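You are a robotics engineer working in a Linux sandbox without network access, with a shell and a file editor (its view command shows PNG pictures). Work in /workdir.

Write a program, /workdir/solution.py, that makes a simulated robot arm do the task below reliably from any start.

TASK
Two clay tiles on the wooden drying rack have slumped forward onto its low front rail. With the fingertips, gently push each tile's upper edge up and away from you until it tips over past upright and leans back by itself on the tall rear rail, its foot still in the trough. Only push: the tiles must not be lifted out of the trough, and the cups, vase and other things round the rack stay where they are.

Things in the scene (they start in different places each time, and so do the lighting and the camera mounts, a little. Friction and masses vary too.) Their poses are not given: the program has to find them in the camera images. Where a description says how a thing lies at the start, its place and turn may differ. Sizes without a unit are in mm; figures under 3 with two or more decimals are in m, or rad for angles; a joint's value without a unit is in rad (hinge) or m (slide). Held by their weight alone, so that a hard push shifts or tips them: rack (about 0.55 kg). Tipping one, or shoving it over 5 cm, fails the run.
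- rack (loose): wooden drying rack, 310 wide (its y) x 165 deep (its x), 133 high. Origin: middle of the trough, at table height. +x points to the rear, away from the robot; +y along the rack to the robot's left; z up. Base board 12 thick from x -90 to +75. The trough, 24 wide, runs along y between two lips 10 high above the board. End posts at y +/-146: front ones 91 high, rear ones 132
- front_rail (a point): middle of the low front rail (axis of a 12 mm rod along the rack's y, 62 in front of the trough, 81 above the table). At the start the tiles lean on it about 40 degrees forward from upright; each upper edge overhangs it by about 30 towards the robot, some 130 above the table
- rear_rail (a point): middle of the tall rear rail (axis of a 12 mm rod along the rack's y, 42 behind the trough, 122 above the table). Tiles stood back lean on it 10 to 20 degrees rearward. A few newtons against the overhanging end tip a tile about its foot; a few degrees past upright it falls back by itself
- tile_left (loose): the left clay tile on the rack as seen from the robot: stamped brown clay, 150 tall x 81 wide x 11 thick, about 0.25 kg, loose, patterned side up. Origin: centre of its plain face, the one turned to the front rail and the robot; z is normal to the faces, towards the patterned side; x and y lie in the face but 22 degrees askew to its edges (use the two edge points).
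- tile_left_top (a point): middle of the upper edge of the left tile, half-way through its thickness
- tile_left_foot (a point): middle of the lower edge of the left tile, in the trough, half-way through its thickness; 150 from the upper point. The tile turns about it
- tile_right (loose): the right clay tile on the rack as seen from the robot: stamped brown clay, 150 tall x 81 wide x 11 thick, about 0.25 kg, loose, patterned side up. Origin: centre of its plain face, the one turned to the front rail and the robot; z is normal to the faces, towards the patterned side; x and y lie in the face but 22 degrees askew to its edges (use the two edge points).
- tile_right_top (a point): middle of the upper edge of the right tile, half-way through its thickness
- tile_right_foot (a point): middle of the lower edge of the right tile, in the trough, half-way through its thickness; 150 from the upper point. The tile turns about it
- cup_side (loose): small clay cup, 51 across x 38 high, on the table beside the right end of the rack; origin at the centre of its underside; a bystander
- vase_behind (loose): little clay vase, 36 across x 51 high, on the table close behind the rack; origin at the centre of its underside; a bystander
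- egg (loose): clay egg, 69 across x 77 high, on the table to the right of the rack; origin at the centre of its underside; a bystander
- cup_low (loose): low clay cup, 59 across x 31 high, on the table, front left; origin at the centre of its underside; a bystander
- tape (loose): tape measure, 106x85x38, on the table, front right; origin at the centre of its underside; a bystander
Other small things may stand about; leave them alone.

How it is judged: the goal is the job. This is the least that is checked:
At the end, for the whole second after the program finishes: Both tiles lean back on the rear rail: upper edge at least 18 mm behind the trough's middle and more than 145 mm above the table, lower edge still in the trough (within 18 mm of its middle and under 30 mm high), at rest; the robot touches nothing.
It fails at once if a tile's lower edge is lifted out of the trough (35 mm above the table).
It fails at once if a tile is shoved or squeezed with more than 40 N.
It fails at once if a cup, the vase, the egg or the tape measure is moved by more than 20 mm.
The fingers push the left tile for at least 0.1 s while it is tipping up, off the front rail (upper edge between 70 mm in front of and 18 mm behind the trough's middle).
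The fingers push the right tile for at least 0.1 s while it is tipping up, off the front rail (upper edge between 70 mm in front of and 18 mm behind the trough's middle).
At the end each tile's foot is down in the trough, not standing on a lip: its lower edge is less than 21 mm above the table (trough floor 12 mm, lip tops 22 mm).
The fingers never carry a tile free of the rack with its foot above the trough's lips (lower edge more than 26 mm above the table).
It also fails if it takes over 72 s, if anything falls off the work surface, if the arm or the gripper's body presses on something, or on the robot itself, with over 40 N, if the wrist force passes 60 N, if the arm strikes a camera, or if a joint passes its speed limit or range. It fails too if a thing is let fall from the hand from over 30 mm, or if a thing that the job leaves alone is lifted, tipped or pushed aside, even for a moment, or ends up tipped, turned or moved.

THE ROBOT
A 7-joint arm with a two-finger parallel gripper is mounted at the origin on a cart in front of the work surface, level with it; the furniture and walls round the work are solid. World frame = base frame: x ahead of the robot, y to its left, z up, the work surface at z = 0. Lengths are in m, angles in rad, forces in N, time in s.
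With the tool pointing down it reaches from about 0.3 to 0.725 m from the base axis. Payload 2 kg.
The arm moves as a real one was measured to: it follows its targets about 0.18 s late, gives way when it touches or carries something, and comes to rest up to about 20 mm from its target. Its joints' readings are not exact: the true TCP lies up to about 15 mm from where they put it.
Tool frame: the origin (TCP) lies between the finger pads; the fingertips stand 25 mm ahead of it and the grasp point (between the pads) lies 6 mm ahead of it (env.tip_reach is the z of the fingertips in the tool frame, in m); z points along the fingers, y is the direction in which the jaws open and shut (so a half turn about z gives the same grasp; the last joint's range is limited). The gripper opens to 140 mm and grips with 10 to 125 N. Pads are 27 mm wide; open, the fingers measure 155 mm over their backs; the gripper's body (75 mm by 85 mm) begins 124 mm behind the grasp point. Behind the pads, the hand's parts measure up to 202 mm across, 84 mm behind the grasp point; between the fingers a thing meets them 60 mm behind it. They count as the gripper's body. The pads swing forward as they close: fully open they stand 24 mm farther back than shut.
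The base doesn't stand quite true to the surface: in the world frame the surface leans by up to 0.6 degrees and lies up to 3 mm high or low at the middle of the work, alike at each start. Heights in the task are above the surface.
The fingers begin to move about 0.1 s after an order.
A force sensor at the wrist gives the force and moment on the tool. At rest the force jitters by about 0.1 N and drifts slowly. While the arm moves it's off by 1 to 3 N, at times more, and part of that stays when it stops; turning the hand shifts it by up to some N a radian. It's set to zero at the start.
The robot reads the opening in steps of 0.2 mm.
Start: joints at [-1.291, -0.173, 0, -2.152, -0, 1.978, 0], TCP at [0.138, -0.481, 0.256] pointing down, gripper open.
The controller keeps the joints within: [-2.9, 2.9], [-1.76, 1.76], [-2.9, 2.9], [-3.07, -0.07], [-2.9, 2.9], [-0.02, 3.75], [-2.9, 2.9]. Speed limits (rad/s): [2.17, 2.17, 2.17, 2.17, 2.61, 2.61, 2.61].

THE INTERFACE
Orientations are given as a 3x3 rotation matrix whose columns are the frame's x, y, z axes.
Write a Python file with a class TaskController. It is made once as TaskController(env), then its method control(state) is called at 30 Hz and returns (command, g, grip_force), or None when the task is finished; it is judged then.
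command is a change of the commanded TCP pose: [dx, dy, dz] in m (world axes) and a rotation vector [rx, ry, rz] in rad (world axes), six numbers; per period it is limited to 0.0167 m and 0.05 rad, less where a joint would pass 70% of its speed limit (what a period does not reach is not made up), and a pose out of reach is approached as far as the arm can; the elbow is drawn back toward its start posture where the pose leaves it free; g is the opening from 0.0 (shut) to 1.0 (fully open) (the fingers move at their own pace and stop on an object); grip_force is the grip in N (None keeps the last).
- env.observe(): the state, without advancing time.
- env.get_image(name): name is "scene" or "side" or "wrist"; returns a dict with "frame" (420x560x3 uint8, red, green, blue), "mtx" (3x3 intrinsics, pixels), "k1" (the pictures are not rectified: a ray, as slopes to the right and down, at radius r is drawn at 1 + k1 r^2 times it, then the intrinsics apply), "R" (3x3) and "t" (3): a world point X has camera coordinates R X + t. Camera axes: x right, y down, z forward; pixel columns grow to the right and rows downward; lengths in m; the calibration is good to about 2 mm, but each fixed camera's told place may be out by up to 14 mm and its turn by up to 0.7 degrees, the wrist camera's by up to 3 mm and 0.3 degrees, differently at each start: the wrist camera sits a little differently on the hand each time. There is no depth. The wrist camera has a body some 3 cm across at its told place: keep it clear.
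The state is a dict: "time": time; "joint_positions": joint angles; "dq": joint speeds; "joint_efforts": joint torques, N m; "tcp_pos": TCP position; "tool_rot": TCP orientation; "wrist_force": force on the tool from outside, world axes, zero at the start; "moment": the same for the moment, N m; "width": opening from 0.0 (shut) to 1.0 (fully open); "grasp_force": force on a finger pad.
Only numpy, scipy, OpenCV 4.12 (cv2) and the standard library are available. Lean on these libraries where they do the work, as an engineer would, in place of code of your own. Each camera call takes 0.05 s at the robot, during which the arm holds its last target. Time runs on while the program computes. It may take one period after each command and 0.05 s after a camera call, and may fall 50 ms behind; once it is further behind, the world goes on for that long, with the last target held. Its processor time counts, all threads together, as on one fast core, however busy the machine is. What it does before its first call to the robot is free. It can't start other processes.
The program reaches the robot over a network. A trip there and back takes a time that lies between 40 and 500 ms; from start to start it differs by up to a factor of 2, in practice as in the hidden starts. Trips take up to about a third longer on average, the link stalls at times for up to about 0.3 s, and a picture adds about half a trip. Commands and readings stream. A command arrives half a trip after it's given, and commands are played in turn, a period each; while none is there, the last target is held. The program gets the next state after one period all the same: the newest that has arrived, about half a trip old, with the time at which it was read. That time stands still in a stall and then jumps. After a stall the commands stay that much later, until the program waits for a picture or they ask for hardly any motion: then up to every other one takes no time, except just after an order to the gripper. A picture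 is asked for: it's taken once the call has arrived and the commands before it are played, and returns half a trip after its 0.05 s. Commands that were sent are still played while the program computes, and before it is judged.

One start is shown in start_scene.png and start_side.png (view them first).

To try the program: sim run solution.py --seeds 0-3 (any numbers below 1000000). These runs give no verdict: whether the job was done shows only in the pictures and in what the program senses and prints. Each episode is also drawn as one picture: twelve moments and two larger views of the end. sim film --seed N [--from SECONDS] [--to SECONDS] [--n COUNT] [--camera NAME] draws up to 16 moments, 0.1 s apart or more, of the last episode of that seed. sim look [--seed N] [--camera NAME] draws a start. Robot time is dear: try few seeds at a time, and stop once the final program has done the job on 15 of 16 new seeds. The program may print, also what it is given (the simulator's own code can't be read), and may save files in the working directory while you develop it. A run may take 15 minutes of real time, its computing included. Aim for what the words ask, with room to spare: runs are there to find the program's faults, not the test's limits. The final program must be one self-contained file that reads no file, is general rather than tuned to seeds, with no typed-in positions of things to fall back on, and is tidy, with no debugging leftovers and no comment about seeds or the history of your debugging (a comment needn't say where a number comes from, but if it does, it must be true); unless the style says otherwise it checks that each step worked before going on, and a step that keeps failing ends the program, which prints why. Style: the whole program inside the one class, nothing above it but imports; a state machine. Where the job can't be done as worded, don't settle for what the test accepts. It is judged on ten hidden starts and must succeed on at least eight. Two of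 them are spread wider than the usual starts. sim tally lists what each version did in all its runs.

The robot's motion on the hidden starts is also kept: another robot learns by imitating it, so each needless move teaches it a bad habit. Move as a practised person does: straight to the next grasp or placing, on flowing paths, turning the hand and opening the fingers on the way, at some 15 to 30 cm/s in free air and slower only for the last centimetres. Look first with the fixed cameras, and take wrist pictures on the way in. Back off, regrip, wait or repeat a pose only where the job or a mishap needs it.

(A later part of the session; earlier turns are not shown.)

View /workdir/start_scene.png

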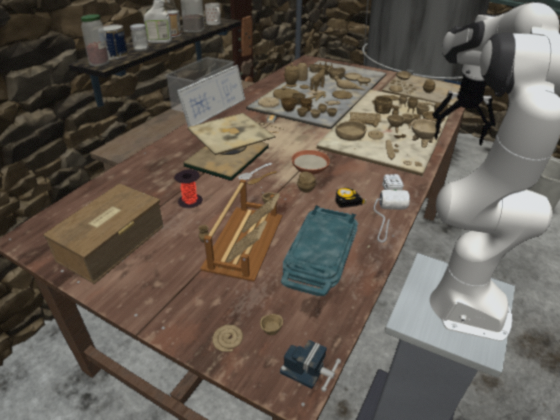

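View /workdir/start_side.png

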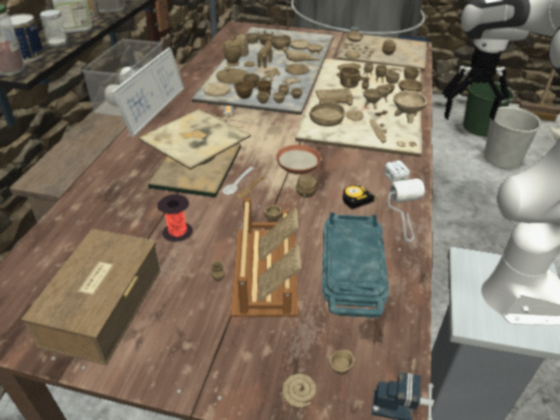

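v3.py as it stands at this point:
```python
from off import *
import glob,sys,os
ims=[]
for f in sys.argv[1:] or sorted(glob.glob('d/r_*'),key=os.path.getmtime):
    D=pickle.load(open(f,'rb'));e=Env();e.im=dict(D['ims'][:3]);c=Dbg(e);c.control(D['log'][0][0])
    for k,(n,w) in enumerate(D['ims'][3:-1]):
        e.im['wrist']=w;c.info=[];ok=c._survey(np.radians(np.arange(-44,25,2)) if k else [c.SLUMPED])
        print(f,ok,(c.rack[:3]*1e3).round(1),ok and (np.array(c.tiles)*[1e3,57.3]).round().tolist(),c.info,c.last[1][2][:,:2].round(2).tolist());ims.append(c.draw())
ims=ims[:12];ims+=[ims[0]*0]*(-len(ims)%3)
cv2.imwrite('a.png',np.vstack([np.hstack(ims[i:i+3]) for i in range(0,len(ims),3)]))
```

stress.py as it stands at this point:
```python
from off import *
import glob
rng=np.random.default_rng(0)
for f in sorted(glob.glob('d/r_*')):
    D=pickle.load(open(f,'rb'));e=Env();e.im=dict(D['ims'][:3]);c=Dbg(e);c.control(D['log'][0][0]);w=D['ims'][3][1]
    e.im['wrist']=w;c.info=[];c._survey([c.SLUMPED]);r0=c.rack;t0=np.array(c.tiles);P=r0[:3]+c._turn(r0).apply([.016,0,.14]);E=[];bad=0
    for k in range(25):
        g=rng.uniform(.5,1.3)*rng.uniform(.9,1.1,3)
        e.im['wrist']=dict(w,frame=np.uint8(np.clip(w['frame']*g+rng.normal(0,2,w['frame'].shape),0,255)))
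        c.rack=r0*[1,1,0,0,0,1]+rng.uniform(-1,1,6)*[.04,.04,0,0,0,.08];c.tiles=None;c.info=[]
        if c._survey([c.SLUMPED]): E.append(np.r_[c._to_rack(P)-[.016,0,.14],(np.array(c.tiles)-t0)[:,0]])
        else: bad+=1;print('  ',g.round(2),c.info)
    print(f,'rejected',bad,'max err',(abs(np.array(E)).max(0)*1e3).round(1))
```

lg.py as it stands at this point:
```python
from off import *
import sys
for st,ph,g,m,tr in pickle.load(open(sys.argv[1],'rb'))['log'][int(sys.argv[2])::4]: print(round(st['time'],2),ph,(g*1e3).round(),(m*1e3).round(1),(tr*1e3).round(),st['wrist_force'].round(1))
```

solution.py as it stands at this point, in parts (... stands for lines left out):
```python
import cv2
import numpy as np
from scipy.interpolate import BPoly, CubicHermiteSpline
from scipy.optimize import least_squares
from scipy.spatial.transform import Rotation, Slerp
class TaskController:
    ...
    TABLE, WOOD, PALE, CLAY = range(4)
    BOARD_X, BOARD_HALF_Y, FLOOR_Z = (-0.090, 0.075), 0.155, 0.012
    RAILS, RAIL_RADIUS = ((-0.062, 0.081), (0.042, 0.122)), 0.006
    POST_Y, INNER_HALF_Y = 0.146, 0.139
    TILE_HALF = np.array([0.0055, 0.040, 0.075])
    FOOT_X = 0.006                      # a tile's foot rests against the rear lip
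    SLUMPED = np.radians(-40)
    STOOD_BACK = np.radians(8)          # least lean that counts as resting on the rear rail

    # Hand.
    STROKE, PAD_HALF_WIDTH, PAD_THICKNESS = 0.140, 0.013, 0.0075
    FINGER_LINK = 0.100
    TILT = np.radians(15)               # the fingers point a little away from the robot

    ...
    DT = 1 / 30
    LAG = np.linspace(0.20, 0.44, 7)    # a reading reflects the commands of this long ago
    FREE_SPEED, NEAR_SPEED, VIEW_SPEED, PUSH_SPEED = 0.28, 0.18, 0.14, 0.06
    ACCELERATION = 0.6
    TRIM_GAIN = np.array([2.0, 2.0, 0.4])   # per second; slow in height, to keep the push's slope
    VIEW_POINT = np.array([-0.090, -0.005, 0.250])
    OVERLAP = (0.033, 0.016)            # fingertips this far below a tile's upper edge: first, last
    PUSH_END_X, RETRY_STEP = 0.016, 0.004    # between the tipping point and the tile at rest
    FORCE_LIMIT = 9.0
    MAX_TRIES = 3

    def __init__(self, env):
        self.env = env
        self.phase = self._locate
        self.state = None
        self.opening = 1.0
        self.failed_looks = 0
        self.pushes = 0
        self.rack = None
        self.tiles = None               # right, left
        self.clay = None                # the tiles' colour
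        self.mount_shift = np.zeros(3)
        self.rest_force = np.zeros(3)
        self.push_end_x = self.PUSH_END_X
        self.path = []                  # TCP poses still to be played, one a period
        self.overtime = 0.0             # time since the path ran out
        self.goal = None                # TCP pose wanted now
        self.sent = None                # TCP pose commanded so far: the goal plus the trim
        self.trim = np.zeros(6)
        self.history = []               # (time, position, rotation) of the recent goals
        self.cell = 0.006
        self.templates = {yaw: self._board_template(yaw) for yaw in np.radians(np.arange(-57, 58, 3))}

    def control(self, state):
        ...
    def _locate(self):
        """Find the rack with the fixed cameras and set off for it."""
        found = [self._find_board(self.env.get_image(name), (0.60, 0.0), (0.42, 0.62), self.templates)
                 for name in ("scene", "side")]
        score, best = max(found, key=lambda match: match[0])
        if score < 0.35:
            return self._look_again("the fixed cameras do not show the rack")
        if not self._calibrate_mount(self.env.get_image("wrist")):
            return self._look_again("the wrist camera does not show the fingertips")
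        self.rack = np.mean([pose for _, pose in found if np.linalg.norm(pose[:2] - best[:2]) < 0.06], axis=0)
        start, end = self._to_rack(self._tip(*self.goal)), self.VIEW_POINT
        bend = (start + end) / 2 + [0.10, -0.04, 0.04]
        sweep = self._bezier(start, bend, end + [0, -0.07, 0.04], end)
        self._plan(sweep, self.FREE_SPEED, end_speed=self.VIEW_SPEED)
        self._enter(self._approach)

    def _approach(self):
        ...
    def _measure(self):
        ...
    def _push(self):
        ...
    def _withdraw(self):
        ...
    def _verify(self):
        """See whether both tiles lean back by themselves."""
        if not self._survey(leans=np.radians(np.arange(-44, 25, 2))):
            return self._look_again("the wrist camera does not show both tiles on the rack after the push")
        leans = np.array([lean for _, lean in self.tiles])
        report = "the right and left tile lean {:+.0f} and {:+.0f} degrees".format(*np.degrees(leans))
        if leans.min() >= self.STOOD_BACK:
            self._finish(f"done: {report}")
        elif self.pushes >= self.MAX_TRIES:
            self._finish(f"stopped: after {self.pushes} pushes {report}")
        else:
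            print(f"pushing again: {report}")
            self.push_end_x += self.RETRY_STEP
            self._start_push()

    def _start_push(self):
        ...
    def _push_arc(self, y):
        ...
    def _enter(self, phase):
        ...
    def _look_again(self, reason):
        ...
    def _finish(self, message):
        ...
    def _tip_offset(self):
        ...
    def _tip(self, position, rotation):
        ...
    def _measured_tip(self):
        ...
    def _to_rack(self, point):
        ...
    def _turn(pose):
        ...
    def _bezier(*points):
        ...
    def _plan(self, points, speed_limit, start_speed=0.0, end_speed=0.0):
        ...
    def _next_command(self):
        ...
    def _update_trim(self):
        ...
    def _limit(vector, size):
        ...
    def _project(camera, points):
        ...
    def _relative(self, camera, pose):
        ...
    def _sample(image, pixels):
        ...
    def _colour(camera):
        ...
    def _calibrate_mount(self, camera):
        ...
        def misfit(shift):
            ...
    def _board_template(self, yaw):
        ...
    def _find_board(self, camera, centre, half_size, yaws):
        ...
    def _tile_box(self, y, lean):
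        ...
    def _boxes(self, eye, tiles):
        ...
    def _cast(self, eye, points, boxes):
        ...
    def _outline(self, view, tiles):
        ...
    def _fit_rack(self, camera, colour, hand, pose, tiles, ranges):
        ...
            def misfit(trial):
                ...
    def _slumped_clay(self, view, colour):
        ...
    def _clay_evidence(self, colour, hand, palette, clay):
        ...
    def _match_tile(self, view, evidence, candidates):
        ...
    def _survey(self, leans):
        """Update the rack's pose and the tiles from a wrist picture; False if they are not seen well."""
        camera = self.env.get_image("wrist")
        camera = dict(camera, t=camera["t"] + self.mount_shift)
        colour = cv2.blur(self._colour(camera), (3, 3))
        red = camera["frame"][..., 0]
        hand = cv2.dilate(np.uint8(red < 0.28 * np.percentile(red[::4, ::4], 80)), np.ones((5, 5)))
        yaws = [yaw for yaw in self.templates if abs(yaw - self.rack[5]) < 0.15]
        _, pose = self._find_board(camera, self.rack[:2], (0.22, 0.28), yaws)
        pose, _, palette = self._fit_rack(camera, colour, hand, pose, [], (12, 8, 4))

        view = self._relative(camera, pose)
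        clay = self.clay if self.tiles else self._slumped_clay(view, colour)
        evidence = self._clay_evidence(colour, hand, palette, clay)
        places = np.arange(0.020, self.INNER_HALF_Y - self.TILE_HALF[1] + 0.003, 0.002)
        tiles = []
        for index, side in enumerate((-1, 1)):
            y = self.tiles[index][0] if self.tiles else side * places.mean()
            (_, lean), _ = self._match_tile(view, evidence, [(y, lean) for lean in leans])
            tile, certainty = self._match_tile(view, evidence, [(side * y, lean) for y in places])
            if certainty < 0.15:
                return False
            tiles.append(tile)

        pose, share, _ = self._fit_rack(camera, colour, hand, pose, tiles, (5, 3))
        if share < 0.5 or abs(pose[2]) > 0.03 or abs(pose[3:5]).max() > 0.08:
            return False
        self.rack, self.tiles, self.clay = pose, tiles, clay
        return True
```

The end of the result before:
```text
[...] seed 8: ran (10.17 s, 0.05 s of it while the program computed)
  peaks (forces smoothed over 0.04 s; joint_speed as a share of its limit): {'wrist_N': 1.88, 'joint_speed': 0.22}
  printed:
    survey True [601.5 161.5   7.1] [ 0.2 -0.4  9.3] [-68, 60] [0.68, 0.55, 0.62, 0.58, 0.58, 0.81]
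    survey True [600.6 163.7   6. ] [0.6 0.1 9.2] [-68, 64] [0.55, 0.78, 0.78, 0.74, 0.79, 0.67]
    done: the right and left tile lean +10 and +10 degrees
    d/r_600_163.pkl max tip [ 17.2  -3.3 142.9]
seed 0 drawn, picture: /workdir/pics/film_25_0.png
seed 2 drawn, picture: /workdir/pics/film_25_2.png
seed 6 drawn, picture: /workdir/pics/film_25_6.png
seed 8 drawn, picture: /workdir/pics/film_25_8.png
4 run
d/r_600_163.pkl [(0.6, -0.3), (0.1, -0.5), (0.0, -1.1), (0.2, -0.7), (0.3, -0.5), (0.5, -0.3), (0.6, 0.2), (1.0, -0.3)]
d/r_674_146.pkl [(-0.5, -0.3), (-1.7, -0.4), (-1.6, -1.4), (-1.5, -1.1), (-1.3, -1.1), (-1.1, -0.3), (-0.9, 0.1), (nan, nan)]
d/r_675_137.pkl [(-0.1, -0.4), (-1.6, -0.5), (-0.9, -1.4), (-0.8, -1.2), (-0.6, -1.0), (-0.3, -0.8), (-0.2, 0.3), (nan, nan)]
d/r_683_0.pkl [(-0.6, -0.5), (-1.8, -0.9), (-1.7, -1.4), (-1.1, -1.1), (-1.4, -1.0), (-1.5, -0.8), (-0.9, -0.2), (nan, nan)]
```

```bash
cd /workdir; sed -i 's/= 0.016, 0.004 /= 0.018, 0.003 /; s/np.arange(-44, 25, 2)/np.arange(-44, 25)/; s/STOOD_BACK = np.radians(8) /STOOD_BACK = np.radians(7) /; s/tiles, (5, 3))/tiles, (6, 4, 3))/' solution.py; python3 v3.py; python3 stress.py; python3 lg.py d/r_600_163.pkl 85 | cut -c1-110
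```

View /workdir/a.png

```text
d/r_683_0.pkl True [683.8  -3.6   6.9] [[-48.0, -40.0], [80.0, -40.0]] [0.82, 0.49, 0.61, 0.35, 0.67, 0.83] [[0.22, 0.15], [0.37, 0.41], [0.23, 0.28], [0.12, 0.22]]
d/r_683_0.pkl True [683.8  -0.9   4.4] [[-52.0, 12.0], [82.0, 12.0]] [0.72, 0.8, 0.86, 0.86, 0.89, 0.9] [[0.23, 0.15], [0.37, 0.42], [0.23, 0.28], [0.11, 0.21]]
d/r_674_146.pkl True [674.9 144.3   8.2] [[-80.0, -40.0], [70.0, -40.0]] [0.73, 0.3, 0.62, 0.51, 0.59, 0.85] [[0.26, 0.14], [0.36, 0.43], [0.21, 0.3], [0.14, 0.22]]
d/r_674_146.pkl True [674.7 146.6   6.1] [[-82.0, 12.0], [72.0, 12.0]] [0.71, 0.85, 0.88, 0.85, 0.88, 0.88] [[0.26, 0.14], [0.36, 0.43], [0.2, 0.3], [0.13, 0.2]]
d/r_675_137.pkl True [676.2 136.5   7.7] [[-60.0, -40.0], [72.0, -40.0]] [0.79, 0.59, 0.59, 0.43, 0.6, 0.83] [[0.25, 0.15], [0.36, 0.45], [0.18, 0.34], [0.14, 0.24]]
d/r_675_137.pkl True [675.6 137.5   5.8] [[-62.0, 12.0], [76.0, 12.0]] [0.73, 0.82, 0.85, 0.81, 0.87, 0.93] [[0.25, 0.15], [0.36, 0.46], [0.19, 0.34], [0.13, 0.23]]
d/r_600_163.pkl True [601.6 161.5   7.1] [[-68.0, -40.0], [60.0, -40.0]] [0.68, 0.55, 0.62, 0.58, 0.58, 0.81] [[0.22, 0.11], [0.34, 0.4], [0.17, 0.29], [0.15, 0.26]]
d/r_600_163.pkl True [600.6 163.7   5.9] [[-68.0, 10.0], [64.0, 10.0]] [0.54, 0.79, 0.79, 0.74, 0.79, 0.67] [[0.21, 0.11], [0.34, 0.4], [0.17, 0.29], [0.14, 0.25]]
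d/r_600_163.pkl rejected 0 max err [0.7 1.4 1.1 2.  2. ]
d/r_674_146.pkl rejected 0 max err [0.6 0.6 1.  2.  2. ]
d/r_675_137.pkl rejected 0 max err [1.  1.8 1.4 2.  4. ]
d/r_683_0.pkl rejected 0 max err [0.3 1.4 0.6 4.  2. ]
3.38 _approach [-91. -14. 255.] [-126.6  -86.8  269.5] [0. 0. 0. 0. 0. 0.] [1.3 0.  0.1]
3.52 _push [-95. -18. 232.] [-113.3  -67.   250.3] [0. 0. 0. 0. 0. 0.] [ 0.8  0.5 -0.3]
3.83 _push [-105.  -14.  211.] [-100.8  -15.9  233.7] [ 2. -0. -0. -2. -1.  2.] [ 1.1  1.2 -0.3]
3.97 _push [-114.  -11.  189.] [-100.3  -15.9  231.6] [ 3. -0. -0. -3. -3.  3.] [1.5 0.4 0.9]
4.1 _push [-120.   -8.  166.] [-102.9  -14.2  219.5] [ 4. -0. -0. -4. -4.  3.] [1.1 0.4 0.6]
4.23 _push [-124.   -6.  143.] [-109.7  -11.   197.2] [ 4. -1. -0. -5. -4.  2.] [0.1 0.3 0. ]
4.37 _push [-125.   -5.  121.] [-117.    -9.   172.7] [ 3. -1. -0. -5. -5.  1.] [ 0.2  0.9 -0.1]
4.5 _push [-121.   -4.  104.] [-122.5   -8.1  149.3] [ 3. -0. -0. -5. -5. -1.] [ 0.7 -0.1 -0.1]
4.63 _push [-114.   -4.   93.] [-125.2   -8.1  128.2] [ 3.  0. -0. -4. -5. -3.] [ 0.6  0.4 -0. ]
4.77 _push [-105.   -4.   88.] [-124.2   -8.3  110.8] [ 4.  1. -0. -3. -5. -4.] [ 0.4  0.2 -0.6]
4.9 _push [-97.  -4.  88.] [-120.7   -8.    96.8] [ 4.  2. -0. -2. -5. -5.] [ 0.8  0.3 -0. ]
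5.03 _push [-89.  -4.  90.] [-115.9   -7.7   87.9] [ 5.  3. -0. -0. -5. -6.] [ 0.3  0.1 -0.4]
5.17 _push [-84.  -4.  96.] [-107.3   -6.9   86.2] [ 5.  4.  0.  1. -5. -7.] [ 0.7 -0.  -0.3]
5.3 _push [-79.  -4. 102.] [-96.3  -5.4  88.9] [ 5.  5.  0.  2. -5. -8.] [ 0.8  0.2 -0.3]
5.43 _push [-73.  -4. 108.] [-86.9  -3.4  93.4] [ 5.  5.  0.  2. -3. -8.] [ 0.  -0.3  1.3]
5.57 _push [-67.  -4. 113.] [-83.3  -2.9  97.2] [ 5.  5.  0.  2. -2. -9.] [-0.1  0.1 -1.3]
5.7 _push [-61.  -4. 118.] [-78.6  -2.5 102.3] [ 5.  4.  0.  1. -1. -9.] [-0.1 -0.2 -1.7]
5.83 _push [-55.  -4. 123.] [-72.7  -2.2 108.1] [  6.   4.   0.   0.  -0. -10.] [ 0.3  0.3 -1. ]
5.97 _push [-48.  -4. 128.] [-66.4  -2.1 113.8] [  6.   3.   0.  -0.   1. -10.] [ 0.3 -0.4 -0.9]
6.1 _push [-42.  -4. 132.] [-59.8  -2.1 119. ] [  6.   3.   0.  -1.   1. -10.] [ 0.  -0.  -0.4]
6.23 _push [-35.  -4. 136.] [-53.2  -2.3 123.8] [  6.   3.   0.  -2.   2. -11.] [ 0.1  0.5 -0.6]
6.37 _push [-28.  -4. 140.] [-46.3  -2.5 128.3] [  6.   2.   0.  -3.   3. -11.] [ 0.6  0.4 -0.8]
6.5 _push [-21.  -4. 143.] [-39.2  -2.8 132.6] [  6.   2.   0.  -3.   3. -12.] [ 0.7 -0.1 -0.4]
6.63 _push [-13.  -4. 145.] [-32.1  -3.1 136.6] [  6.   2.   0.  -4.   4. -12.] [ 0.3  0.5 -0.5]
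6.77 _push [ -5.  -4. 146.] [-24.8  -3.3 140.3] [  6.   1.   0.  -5.   4. -12.] [ 0.4  0.4 -0.2]
6.9 _push [  2.  -4. 146.] [-16.9  -3.5 143.4] [  6.   1.   1.  -6.   5. -12.] [0.6 0.3 0.2]
7.03 _push [  9.  -4. 146.] [ -8.7  -3.6 145.2] [  6.   1.   1.  -6.   6. -13.] [0.8 0.8 0.2]
7.17 _push [ 14.  -4. 146.] [ -0.9  -3.6 145.6] [  6.   1.   1.  -7.   6. -13.] [0.9 0.4 0.5]
7.3 _push [ 16.  -4. 145.] [  5.7  -3.6 145. ] [  6.   1.   1.  -8.   7. -13.] [ 1.   0.3 -0.4]
7.43 _push [ 16.  -4. 145.] [ 11.5  -3.5 144.2] [  6.   1.   1.  -9.   7. -13.] [0.6 0.3 0.1]
7.57 _withdraw [ 15.  -4. 146.] [ 15.5  -3.4 143.5] [  6.   1.   1. -10.   8. -14.] [0.9 0.5 0.4]
7.7 _withdraw [  6.  -4. 151.] [ 17.1  -3.3 142.9] [  6.   0.   1. -10.   8. -14.] [0.8 0.4 0.2]
7.83 _withdraw [ -8.  -4. 165.] [ 17.   -3.3 142.8] [  6.   0.   1. -11.   7. -14.] [0.7 0.4 0.5]
7.97 _withdraw [-21.  -4. 184.] [ 15.7  -3.  142.9] [  6.  -0.   1. -11.   7. -14.] [ 1.   0.3 -0.5]
8.1 _withdraw [-29.  -4. 206.] [ 10.8  -3.4 150.2] [  6.  -0.   1. -11.   6. -15.] [ 0.9  0.8 -0.6]
8.23 _withdraw [-34.  -4. 220.] [  1.4  -5.1 168.5] [  4.  -0.   1. -10.   5. -15.] [ 0.3  0.2 -0.2]
8.37 _withdraw [-35.  -4. 225.] [ -9.   -6.7 193.2] [  2.  -0.   1.  -8.   4. -16.] [ 0.6  0.7 -0.1]
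```

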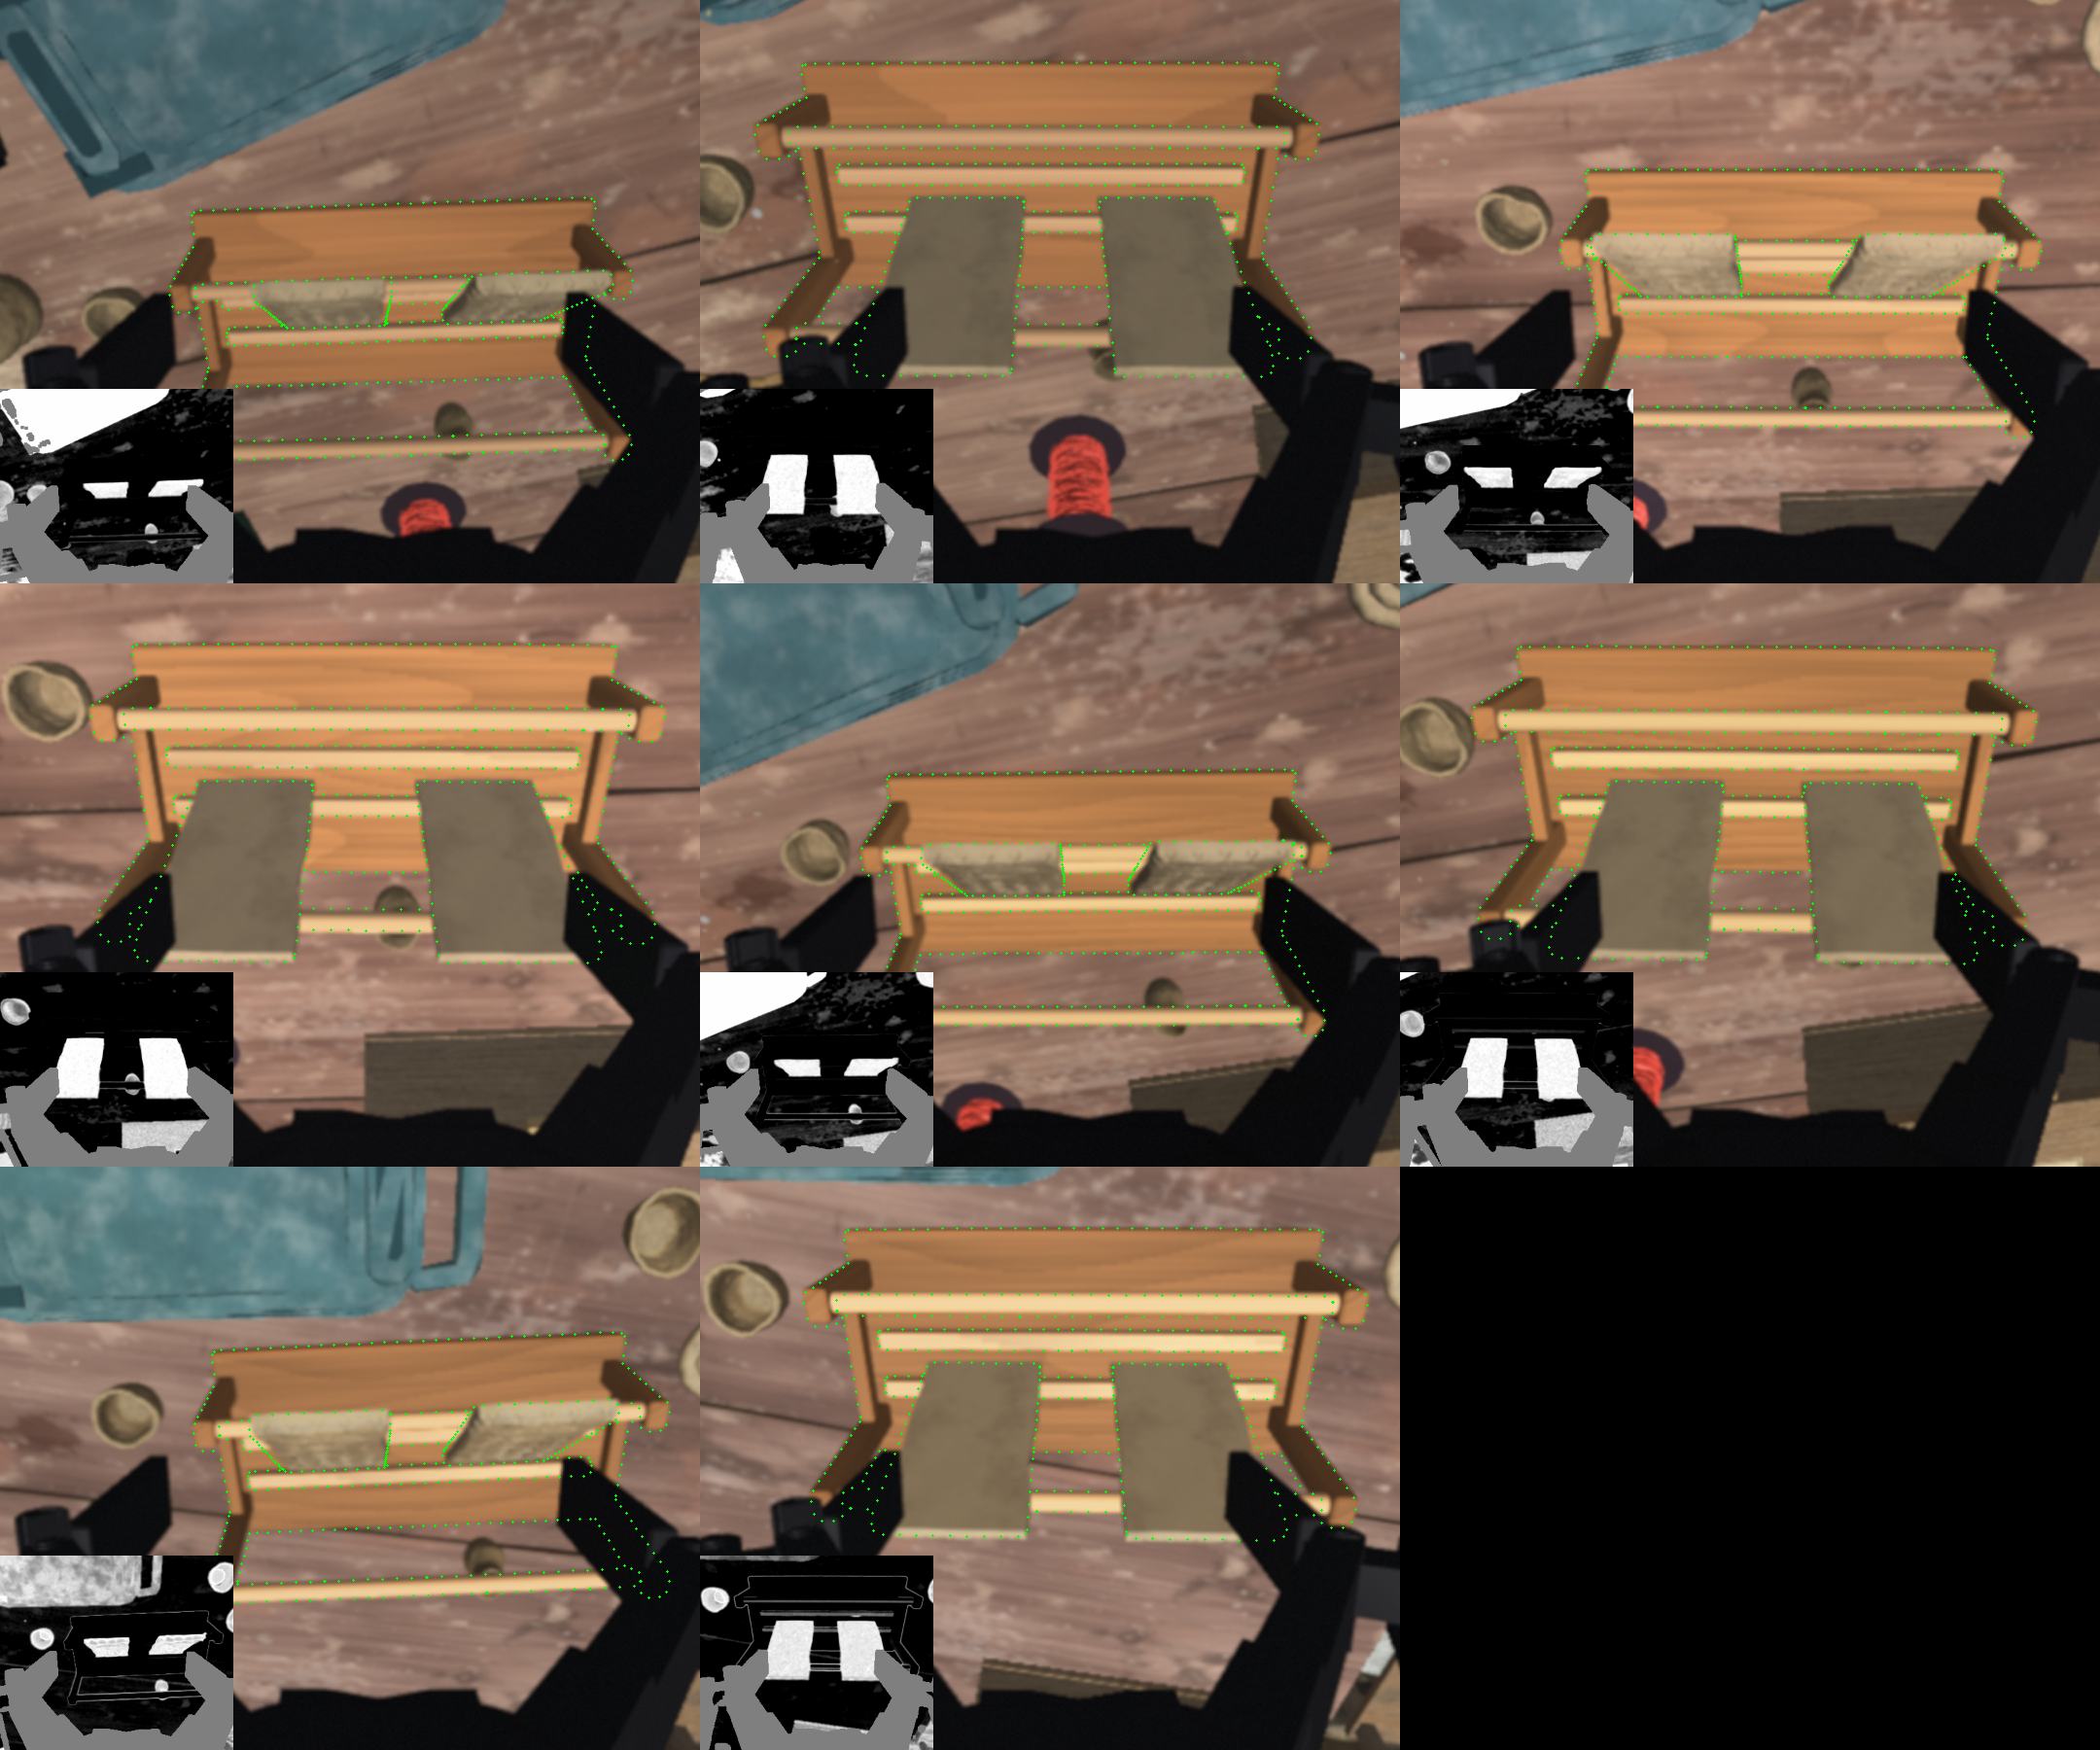

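```bash
cd /workdir; cat > ed.py <<'E'
s=open('solution.py').read()
def R(a,b):
    global s
    assert s.count(a)==1,a
    s=s.replace(a,b)
R("(0.60, 0.0), (0.42, 0.62), self.templates","*self.SEARCH_AREA, self.templates")
R("        self.cell = 0.006\n","")
s=s.replace("self.cell","self.CELL")
R("    # Hand.\n","""    # Search for the rack.
    SEARCH_AREA = ((0.60, 0.0), (0.42, 0.62))   # centre and half size: the table in front of the robot
    CELL = 0.006                        # grid of the top views

    # Hand.
""")
R('''themselves."""\n''','''themselves."""\n        before = self.rack[:2]\n''')
R('''np.degrees(leans))\n''','''np.degrees(leans))\n        report += f", the rack is seen {1000 * np.linalg.norm(self.rack[:2] - before):.0f} mm from where it was"\n''')
open('solution.py','w').write(s)
E
python3 ed.py; cat solution.py tail.py | sed 's/= 0.018, 0.003 /= 0.003, 0.015 /' > dev_short.py; sim run dev_short.py --seeds 8; sed -n 1,175p solution.py
```

```text
seed 8: ran (14.95 s)
  peaks (forces smoothed over 0.04 s; joint_speed as a share of its limit): {'wrist_N': 1.89, 'joint_speed': 0.28}
  printed:
    survey True [601.6 161.5   7.2] [ 0.1 -0.5  9.2] [-66, 60] [0.68, 0.55, 0.61, 0.57, 0.57, 0.79]
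    survey True [600.5 163.8   6.2] [ 0.3 -0.   9.1] [-68, 62] [0.58, 0.58, 0.59, 0.57, 0.58, 0.69]
    pushing again: the right and left tile lean -1 and -2 degrees, the rack is seen 3 mm from where it was
    survey True [600.4 163.7   5.6] [0.6 0.3 9.2] [-68, 64] [0.51, 0.76, 0.76, 0.77, 0.78, 0.69]
    done: the right and left tile lean +10 and +11 degrees, the rack is seen 0 mm from where it was
    d/r_600_163.pkl max tip [ 19.5  -2.9 142.8]
seed 8 drawn, picture: /workdir/pics/film_26_8.png
1 run
import cv2
import numpy as np
from scipy.interpolate import BPoly, CubicHermiteSpline
from scipy.optimize import least_squares
from scipy.spatial.transform import Rotation, Slerp


class TaskController:
    """Stands two slumped tiles back on their rack in one stroke, a fingertip on each.

    States: locate -> approach -> measure -> push -> withdraw -> verify -> finished.
    If a tile is not yet back, verify leads to another, slightly deeper push.

    A rack pose is (x, y, z, roll, pitch, yaw). A tile is (y along the rack, lean), with
    the lean positive to the rear. The "tip" lies midway between the fingertips' leading edges.
    """

    # Rack and tiles, in the rack's frame.
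    TABLE, WOOD, PALE, CLAY = range(4)
    BOARD_X, BOARD_HALF_Y, FLOOR_Z = (-0.090, 0.075), 0.155, 0.012
    RAILS, RAIL_RADIUS = ((-0.062, 0.081), (0.042, 0.122)), 0.006
    POST_Y, INNER_HALF_Y = 0.146, 0.139
    TILE_HALF = np.array([0.0055, 0.040, 0.075])
    FOOT_X = 0.006                      # a tile's foot rests against the rear lip
    SLUMPED = np.radians(-40)
    STOOD_BACK = np.radians(7)          # least lean that counts as resting on the rear rail

    # Search for the rack.
    SEARCH_AREA = ((0.60, 0.0), (0.42, 0.62))   # centre and half size: the table in front of the robot
    CELL = 0.006                        # grid of the top views

    # Hand.
    STROKE, PAD_HALF_WIDTH, PAD_THICKNESS = 0.140, 0.013, 0.0075
    FINGER_LINK = 0.100
    TILT = np.radians(15)               # the fingers point a little away from the robot

    # Motion.
    DT = 1 / 30
    LAG = np.linspace(0.20, 0.44, 7)    # a reading reflects the commands of this long ago
    FREE_SPEED, NEAR_SPEED, VIEW_SPEED, PUSH_SPEED = 0.28, 0.18, 0.14, 0.06
    ACCELERATION = 0.6
    TRIM_GAIN = np.array([2.0, 2.0, 0.4])   # per second; slow in height, to keep the push's slope
    VIEW_POINT = np.array([-0.090, -0.005, 0.250])
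    OVERLAP = (0.033, 0.016)            # fingertips this far below a tile's upper edge: first, last
    PUSH_END_X, RETRY_STEP = 0.018, 0.003    # between the tipping point and the tile at rest
    FORCE_LIMIT = 9.0
    MAX_TRIES = 3

    def __init__(self, env):
        self.env = env
        self.phase = self._locate
        self.state = None
        self.opening = 1.0
        self.failed_looks = 0
        self.pushes = 0
        self.rack = None
        self.tiles = None               # right, left
        self.clay = None                # the tiles' colour
        self.mount_shift = np.zeros(3)
        self.rest_force = np.zeros(3)
        self.push_end_x = self.PUSH_END_X
        self.path = []                  # TCP poses still to be played, one a period
        self.overtime = 0.0             # time since the path ran out
        self.goal = None                # TCP pose wanted now
        self.sent = None                # TCP pose commanded so far: the goal plus the trim
        self.trim = np.zeros(6)
        self.history = []               # (time, position, rotation) of the recent goals
        self.templates = {yaw: self._board_template(yaw) for yaw in np.radians(np.arange(-57, 58, 3))}

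    def control(self, state):
        self.state = state
        if self.goal is None:
            self.goal = self.sent = (np.array(state["tcp_pos"]), Rotation.from_matrix(state["tool_rot"]))
            self.history.append((state["time"], *self.goal))
        self.phase()
        if self.phase is None:
            return None
        return self._next_command(), self.opening, None

    # ---------------------------------------------------------------- states

    def _locate(self):
        """Find the rack with the fixed cameras and set off for it."""
        found = [self._find_board(self.env.get_image(name), *self.SEARCH_AREA, self.templates)
                 for name in ("scene", "side")]
        score, best = max(found, key=lambda match: match[0])
        if score < 0.35:
            return self._look_again("the fixed cameras do not show the rack")
        if not self._calibrate_mount(self.env.get_image("wrist")):
            return self._look_again("the wrist camera does not show the fingertips")
        self.rack = np.mean([pose for _, pose in found if np.linalg.norm(pose[:2] - best[:2]) < 0.06], axis=0)
        start, end = self._to_rack(self._tip(*self.goal)), self.VIEW_POINT
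        bend = (start + end) / 2 + [0.10, -0.04, 0.04]
        sweep = self._bezier(start, bend, end + [0, -0.07, 0.04], end)
        self._plan(sweep, self.FREE_SPEED, end_speed=self.VIEW_SPEED)
        self._enter(self._approach)

    def _approach(self):
        if not self.path:
            self._enter(self._measure)

    def _measure(self):
        """On the way in, measure the rack and the tiles relative to the hand."""
        if not self._survey(leans=[self.SLUMPED]):
            return self._look_again("the wrist camera does not show the rack with two slumped tiles")
        self._start_push()

    def _push(self):
        """Follow the tiles' arc until the fingertips are past the tipping point or are blocked."""
        tip = self._measured_tip()
        blocked = np.linalg.norm(self.state["wrist_force"] - self.rest_force) > self.FORCE_LIMIT
        arrived = not self.path and tip[0] > self.push_end_x - 0.002
        if blocked or arrived or self.overtime > 2.0:
            if not arrived:
                print("push cut short:", "too much force" if blocked else "the arm did not arrive")
            start = tip if blocked else self._to_rack(self._tip(*self.goal))
            end = np.array([min(start[0] - 0.02, -0.035), start[1], 0.225])
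            self._plan(self._bezier(start, start + [-0.035, 0, 0.015], end), self.NEAR_SPEED)
            self._enter(self._withdraw)

    def _withdraw(self):
        if not self.path and self._measured_tip()[2] > 0.20:
            self._enter(self._verify)
        elif self.overtime > 3.0:
            self._finish("stopped: the hand did not come clear of the rack")

    def _verify(self):
        """See whether both tiles lean back by themselves."""
        before = self.rack[:2]
        if not self._survey(leans=np.radians(np.arange(-44, 25))):
            return self._look_again("the wrist camera does not show both tiles on the rack after the push")
        leans = np.array([lean for _, lean in self.tiles])
        report = "the right and left tile lean {:+.0f} and {:+.0f} degrees".format(*np.degrees(leans))
        report += f", the rack is seen {1000 * np.linalg.norm(self.rack[:2] - before):.0f} mm from where it was"
        if leans.min() >= self.STOOD_BACK:
            self._finish(f"done: {report}")
        elif self.pushes >= self.MAX_TRIES:
            self._finish(f"stopped: after {self.pushes} pushes {report}")
        else:
            print(f"pushing again: {report}")
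            self.push_end_x += self.RETRY_STEP
            self._start_push()

    def _start_push(self):
        """Plan one sweep: down in front of the tiles, then up and away with their upper edges."""
        (right, _), (left, _) = self.tiles
        start = self._to_rack(self._tip(*self.goal))
        reach = self._tip_offset()[2]
        self.opening = float(np.clip((left - right - self.PAD_THICKNESS) / self.STROKE, 0, 1))
        start += (self._tip_offset()[2] - reach) * np.array([np.sin(self.TILT), 0, -np.cos(self.TILT)])

        arc = self._push_arc((left + right) / 2)
        descent = self._bezier(start, arc[0] + [-0.040, 0, 0.085], arc[0] + [-0.055, 0, -0.020], arc[0])[:-1]
        gap = np.linalg.norm(descent - arc[0], axis=1)
        speeds = np.r_[np.interp(gap, [0.015, 0.06], [self.PUSH_SPEED, self.NEAR_SPEED]),
                       np.interp(self.push_end_x - arc[:, 0], [0, 0.02], [0.03, self.PUSH_SPEED])]
        self._plan(np.vstack([descent, arc]), speeds, start_speed=self.VIEW_SPEED)
        self.rest_force = np.array(self.state["wrist_force"])
        self.pushes += 1
        self._enter(self._push)

    def _push_arc(self, y):
        """The tip's path along the tiles' upper edges, from just short of them to past upright.

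        It climbs a little faster than the edges, so that pad friction helps to raise them:
        dragging them down would double the sideways force and could slide the rack.
        """
        length, pivot_x = 2 * self.TILE_HALF[2], self.FOOT_X - 0.003
        last = np.arcsin((self.push_end_x - pivot_x) / (length - self.OVERLAP[1]))
        leans = np.linspace(self.SLUMPED - np.radians(2), last, 60)
        overlap = np.interp(leans, [leans[0], np.radians(-10)], self.OVERLAP)
        x = pivot_x + length * np.sin(leans) + overlap * np.tan(np.minimum(self.TILT, -leans))
        return np.column_stack([x, np.full_like(x, y), self.FLOOR_Z + length * np.cos(leans) - overlap])

    def _enter(self, phase):
```

```bash
cd /workdir; sim run solution.py --seeds 100-107 | tee f1.txt
```

```text
seed 100: ran (9.88 s)
  peaks (forces smoothed over 0.04 s; joint_speed as a share of its limit): {'wrist_N': 1.81, 'joint_speed': 0.21}
  printed:
    done: the right and left tile lean +11 and +12 degrees, the rack is seen 2 mm from where it was
seed 101: ran (9.91 s)
  peaks (forces smoothed over 0.04 s; joint_speed as a share of its limit): {'wrist_N': 2.19, 'joint_speed': 0.22}
  printed:
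    done: the right and left tile lean +11 and +11 degrees, the rack is seen 3 mm from where it was
seed 102: ran (10.16 s)
  peaks (forces smoothed over 0.04 s; joint_speed as a share of its limit): {'wrist_N': 1.96, 'joint_speed': 0.22}
  printed:
    done: the right and left tile lean +11 and +11 degrees, the rack is seen 2 mm from where it was
seed 103: ran (9.79 s)
  peaks (forces smoothed over 0.04 s; joint_speed as a share of its limit): {'wrist_N': 1.84, 'joint_speed': 0.22}
  printed:
    done: the right and left tile lean +12 and +11 degrees, the rack is seen 3 mm from where it was
seed 104: ran (9.82 s)
  peaks (forces smoothed over 0.04 s; joint_speed as a share of its limit): {'wrist_N': 1.88, 'joint_speed': 0.21}
  printed:
    done: the right and left tile lean +11 and +11 degrees, the rack is seen 3 mm from where it was
seed 105: ran (9.95 s, 0.05 s of it while the program computed)
  peaks (forces smoothed over 0.04 s; joint_speed as a share of its limit): {'wrist_N': 1.9, 'joint_speed': 0.22}
  printed:
    done: the right and left tile lean +11 and +12 degrees, the rack is seen 1 mm from where it was
seed 106: ran (10.12 s, 0.06 s of it while the program computed)
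  peaks (forces smoothed over 0.04 s; joint_speed as a share of its limit): {'wrist_N': 1.89, 'joint_speed': 0.22}
  printed:
    done: the right and left tile lean +11 and +12 degrees, the rack is seen 3 mm from where it was
seed 107: ran (9.48 s)
  peaks (forces smoothed over 0.04 s; joint_speed as a share of its limit): {'wrist_N': 1.83, 'joint_speed': 0.22}
  printed:
    done: the right and left tile lean +12 and +11 degrees, the rack is seen 2 mm from where it was
seed 100 drawn, picture: /workdir/pics/film_34_100.png
seed 101 drawn, picture: /workdir/pics/film_34_101.png
seed 102 drawn, picture: /workdir/pics/film_34_102.png
seed 103 drawn, picture: /workdir/pics/film_34_103.png
seed 104 drawn, picture: /workdir/pics/film_34_104.png
seed 105 drawn, picture: /workdir/pics/film_34_105.png
seed 106 drawn, picture: /workdir/pics/film_34_106.png
seed 107 drawn, picture: /workdir/pics/film_34_107.png
8 run
```

```bash
cd /workdir; sim run solution.py --seeds 108-115 | grep -v drawn; python3 - <<'E'
import cv2,glob,numpy as np
I=[cv2.imread(glob.glob(f'pics/film_*_{s}.png')[0]) for s in range(100,116)]
T=[np.hstack([i[775:1025,150:500],i[830:1080,760:960]]) for i in I]
cv2.imwrite('a.png',np.vstack([np.hstack(T[k:k+4]) for k in range(0,16,4)]))
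T=[]
for i in I:
    a,b=i[60:220,60:230],i[510:670,960:1130];T.append(np.hstack([a,b,np.uint8(np.clip(cv2.absdiff(a,b)*4.,0,255))]))
cv2.imwrite('b.png',np.vstack([np.hstack(T[k:k+4]) for k in range(0,16,4)]))
E
sim tally
```

View /workdir/a.png

View /workdir/b.png

```text
seed 108: ran (9.38 s)
  peaks (forces smoothed over 0.04 s; joint_speed as a share of its limit): {'wrist_N': 1.92, 'joint_speed': 0.22}
  printed:
    done: the right and left tile lean +12 and +12 degrees, the rack is seen 4 mm from where it was
seed 109: ran (9.6 s)
  peaks (forces smoothed over 0.04 s; joint_speed as a share of its limit): {'wrist_N': 1.86, 'joint_speed': 0.22}
  printed:
    done: the right and left tile lean +11 and +11 degrees, the rack is seen 4 mm from where it was
seed 110: ran (10.02 s)
  peaks (forces smoothed over 0.04 s; joint_speed as a share of its limit): {'wrist_N': 1.84, 'joint_speed': 0.22}
  printed:
    done: the right and left tile lean +11 and +11 degrees, the rack is seen 3 mm from where it was
seed 111: ran (9.88 s, 0.05 s of it while the program computed)
  peaks (forces smoothed over 0.04 s; joint_speed as a share of its limit): {'wrist_N': 1.87, 'joint_speed': 0.22}
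  printed:
    stopped: the wrist camera does not show both tiles on the rack after the push
seed 112: ran (9.86 s, 0.06 s of it while the program computed)
  peaks (forces smoothed over 0.04 s; joint_speed as a share of its limit): {'wrist_N': 2.01, 'joint_speed': 0.21}
  printed:
    done: the right and left tile lean +12 and +12 degrees, the rack is seen 1 mm from where it was
seed 113: ran (9.61 s, 0.05 s of it while the program computed)
  peaks (forces smoothed over 0.04 s; joint_speed as a share of its limit): {'wrist_N': 2.02, 'joint_speed': 0.22}
  printed:
    done: the right and left tile lean +11 and +12 degrees, the rack is seen 3 mm from where it was
seed 114: ran (9.67 s)
  peaks (forces smoothed over 0.04 s; joint_speed as a share of its limit): {'wrist_N': 1.83, 'joint_speed': 0.22}
  printed:
    done: the right and left tile lean +11 and +11 degrees, the rack is seen 3 mm from where it was
seed 115: ran (9.77 s)
  peaks (forces smoothed over 0.04 s; joint_speed as a share of its limit): {'wrist_N': 1.83, 'joint_speed': 0.23}
  printed:
    done: the right and left tile lean +11 and +12 degrees, the rack is seen 3 mm from where it was
8 run
version 1, probe.py: 8 runs, on seeds 0-7; peak wrist force 0 N, highest fall 0 mm, largest shift of a thing to be left alone 0 mm
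version 2, probe2.py: 3 runs, on seeds 1-3; peak wrist force 1 N, highest fall 0 mm, largest shift of a thing to be left alone 0 mm
version 3, dev.py: 3 runs, on seeds 0-2; peak wrist force 3 N, highest fall 0 mm, largest shift of a thing to be left alone 0 mm
version 4, dev.py: 6 runs, on seeds 0,3-7; peak wrist force 3 N, highest fall 0 mm, largest shift of a thing to be left alone 0 mm
version 5, dev_short.py: 1 runs, on seeds 8; peak wrist force 3 N, highest fall 3 mm, largest shift of a thing to be left alone 3 mm
version 6, dev.py: 4 runs, on seeds 0,2,6,8; peak wrist force 2 N, highest fall 0 mm, largest shift of a thing to be left alone 0 mm
version 7, dev_short.py: 1 runs, on seeds 8; peak wrist force 2 N, highest fall 0 mm, largest shift of a thing to be left alone 0 mm
version 8, solution.py as it stands: 16 runs, on seeds 100-115; peak wrist force 2 N, highest fall 0 mm, largest shift of a thing to be left alone 0 mm
```

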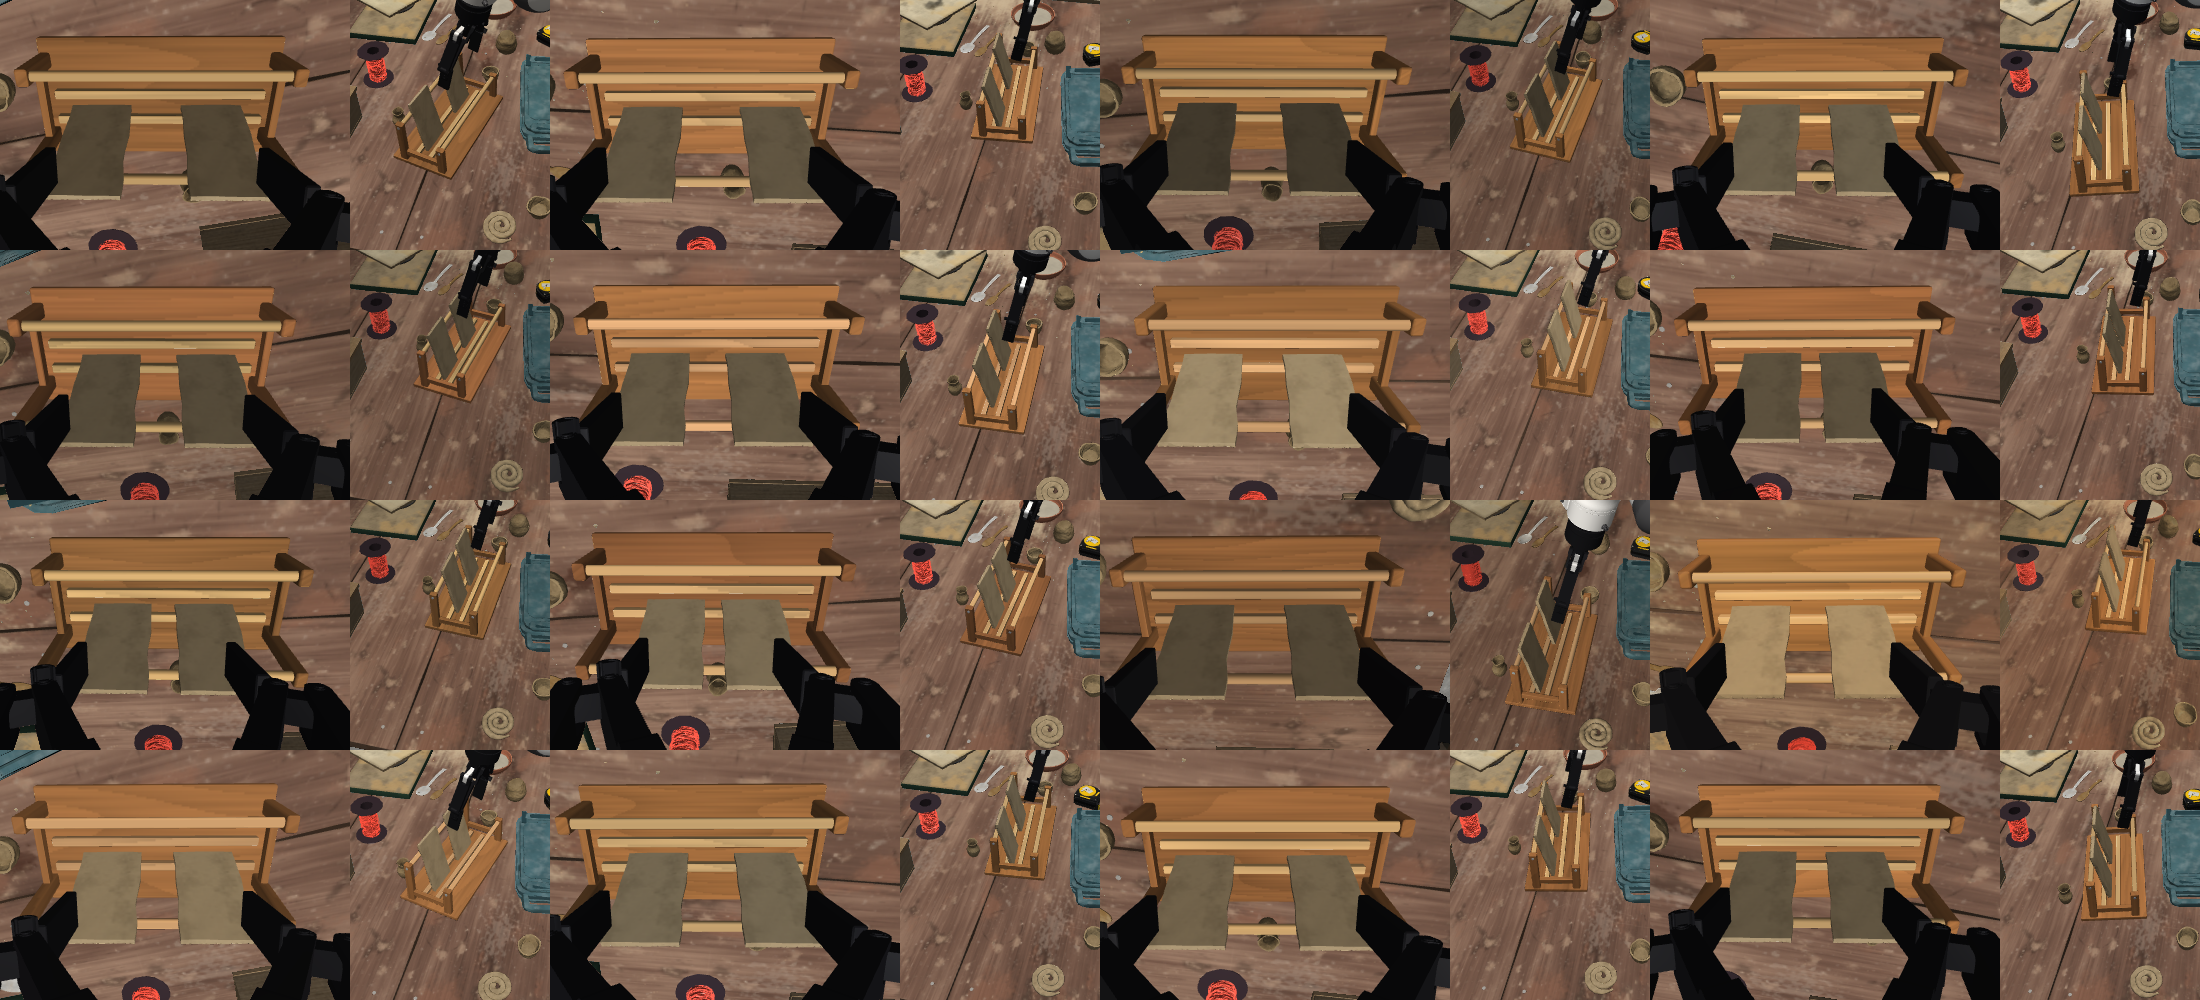

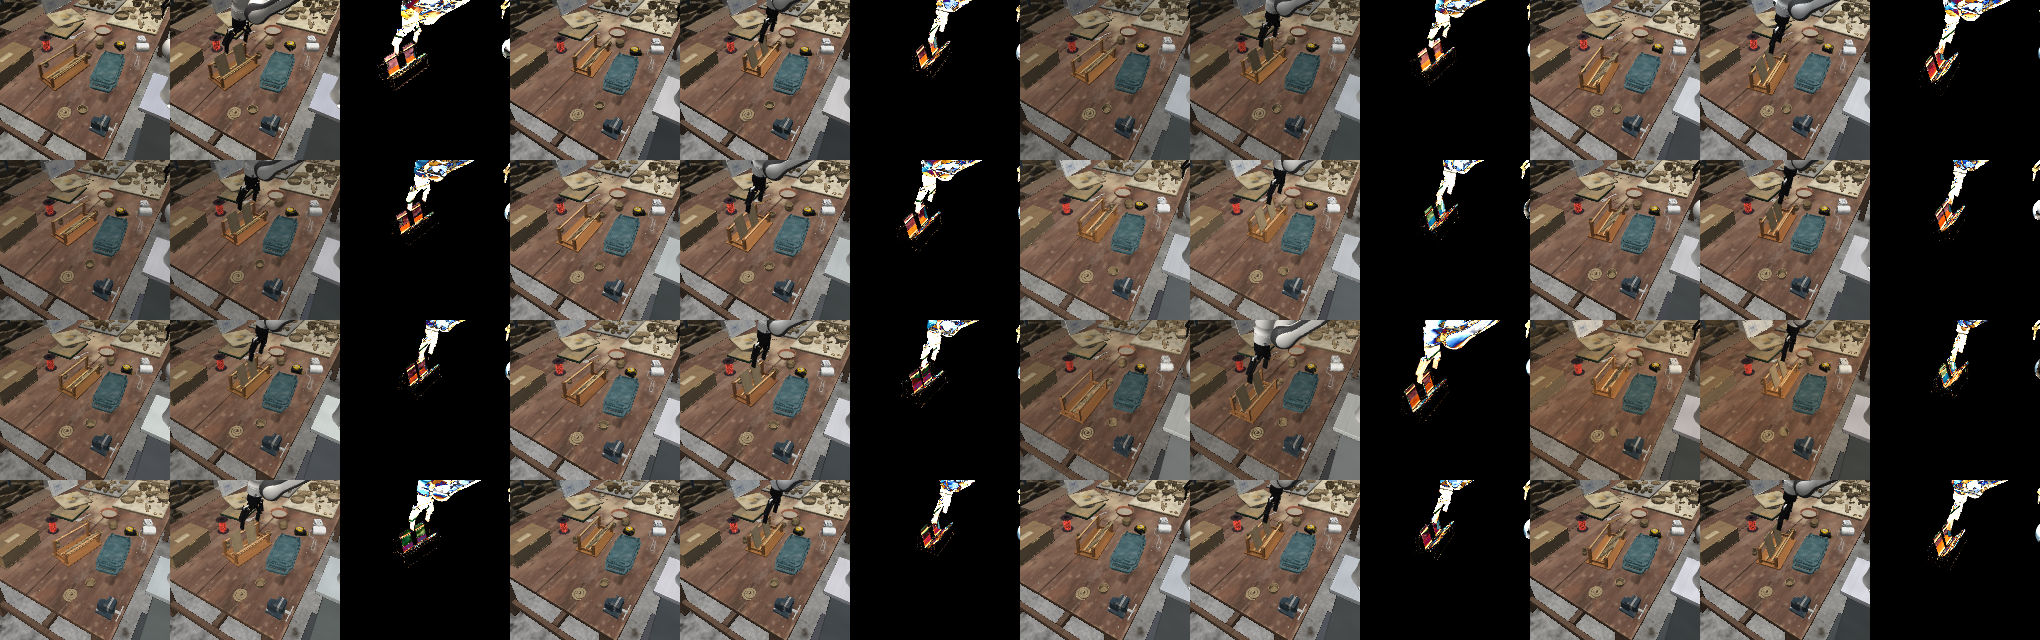

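```bash
cd /workdir; rm -rf d __pycache__ a.png b.png c.png scene.png side.png f1.txt coarse.py dev.py dev_short.py ed.py lg.py off.py probe.py probe2.py stress.py tail.py u.py v.py v[2-5].py; ls; sim tally | tail -1
```

```text
pics
solution.py
start_scene.png
start_side.png
version 8, solution.py as it stands: 16 runs, on seeds 100-115; peak wrist force 2 N, highest fall 0 mm, largest shift of a thing to be left alone 0 mm
```

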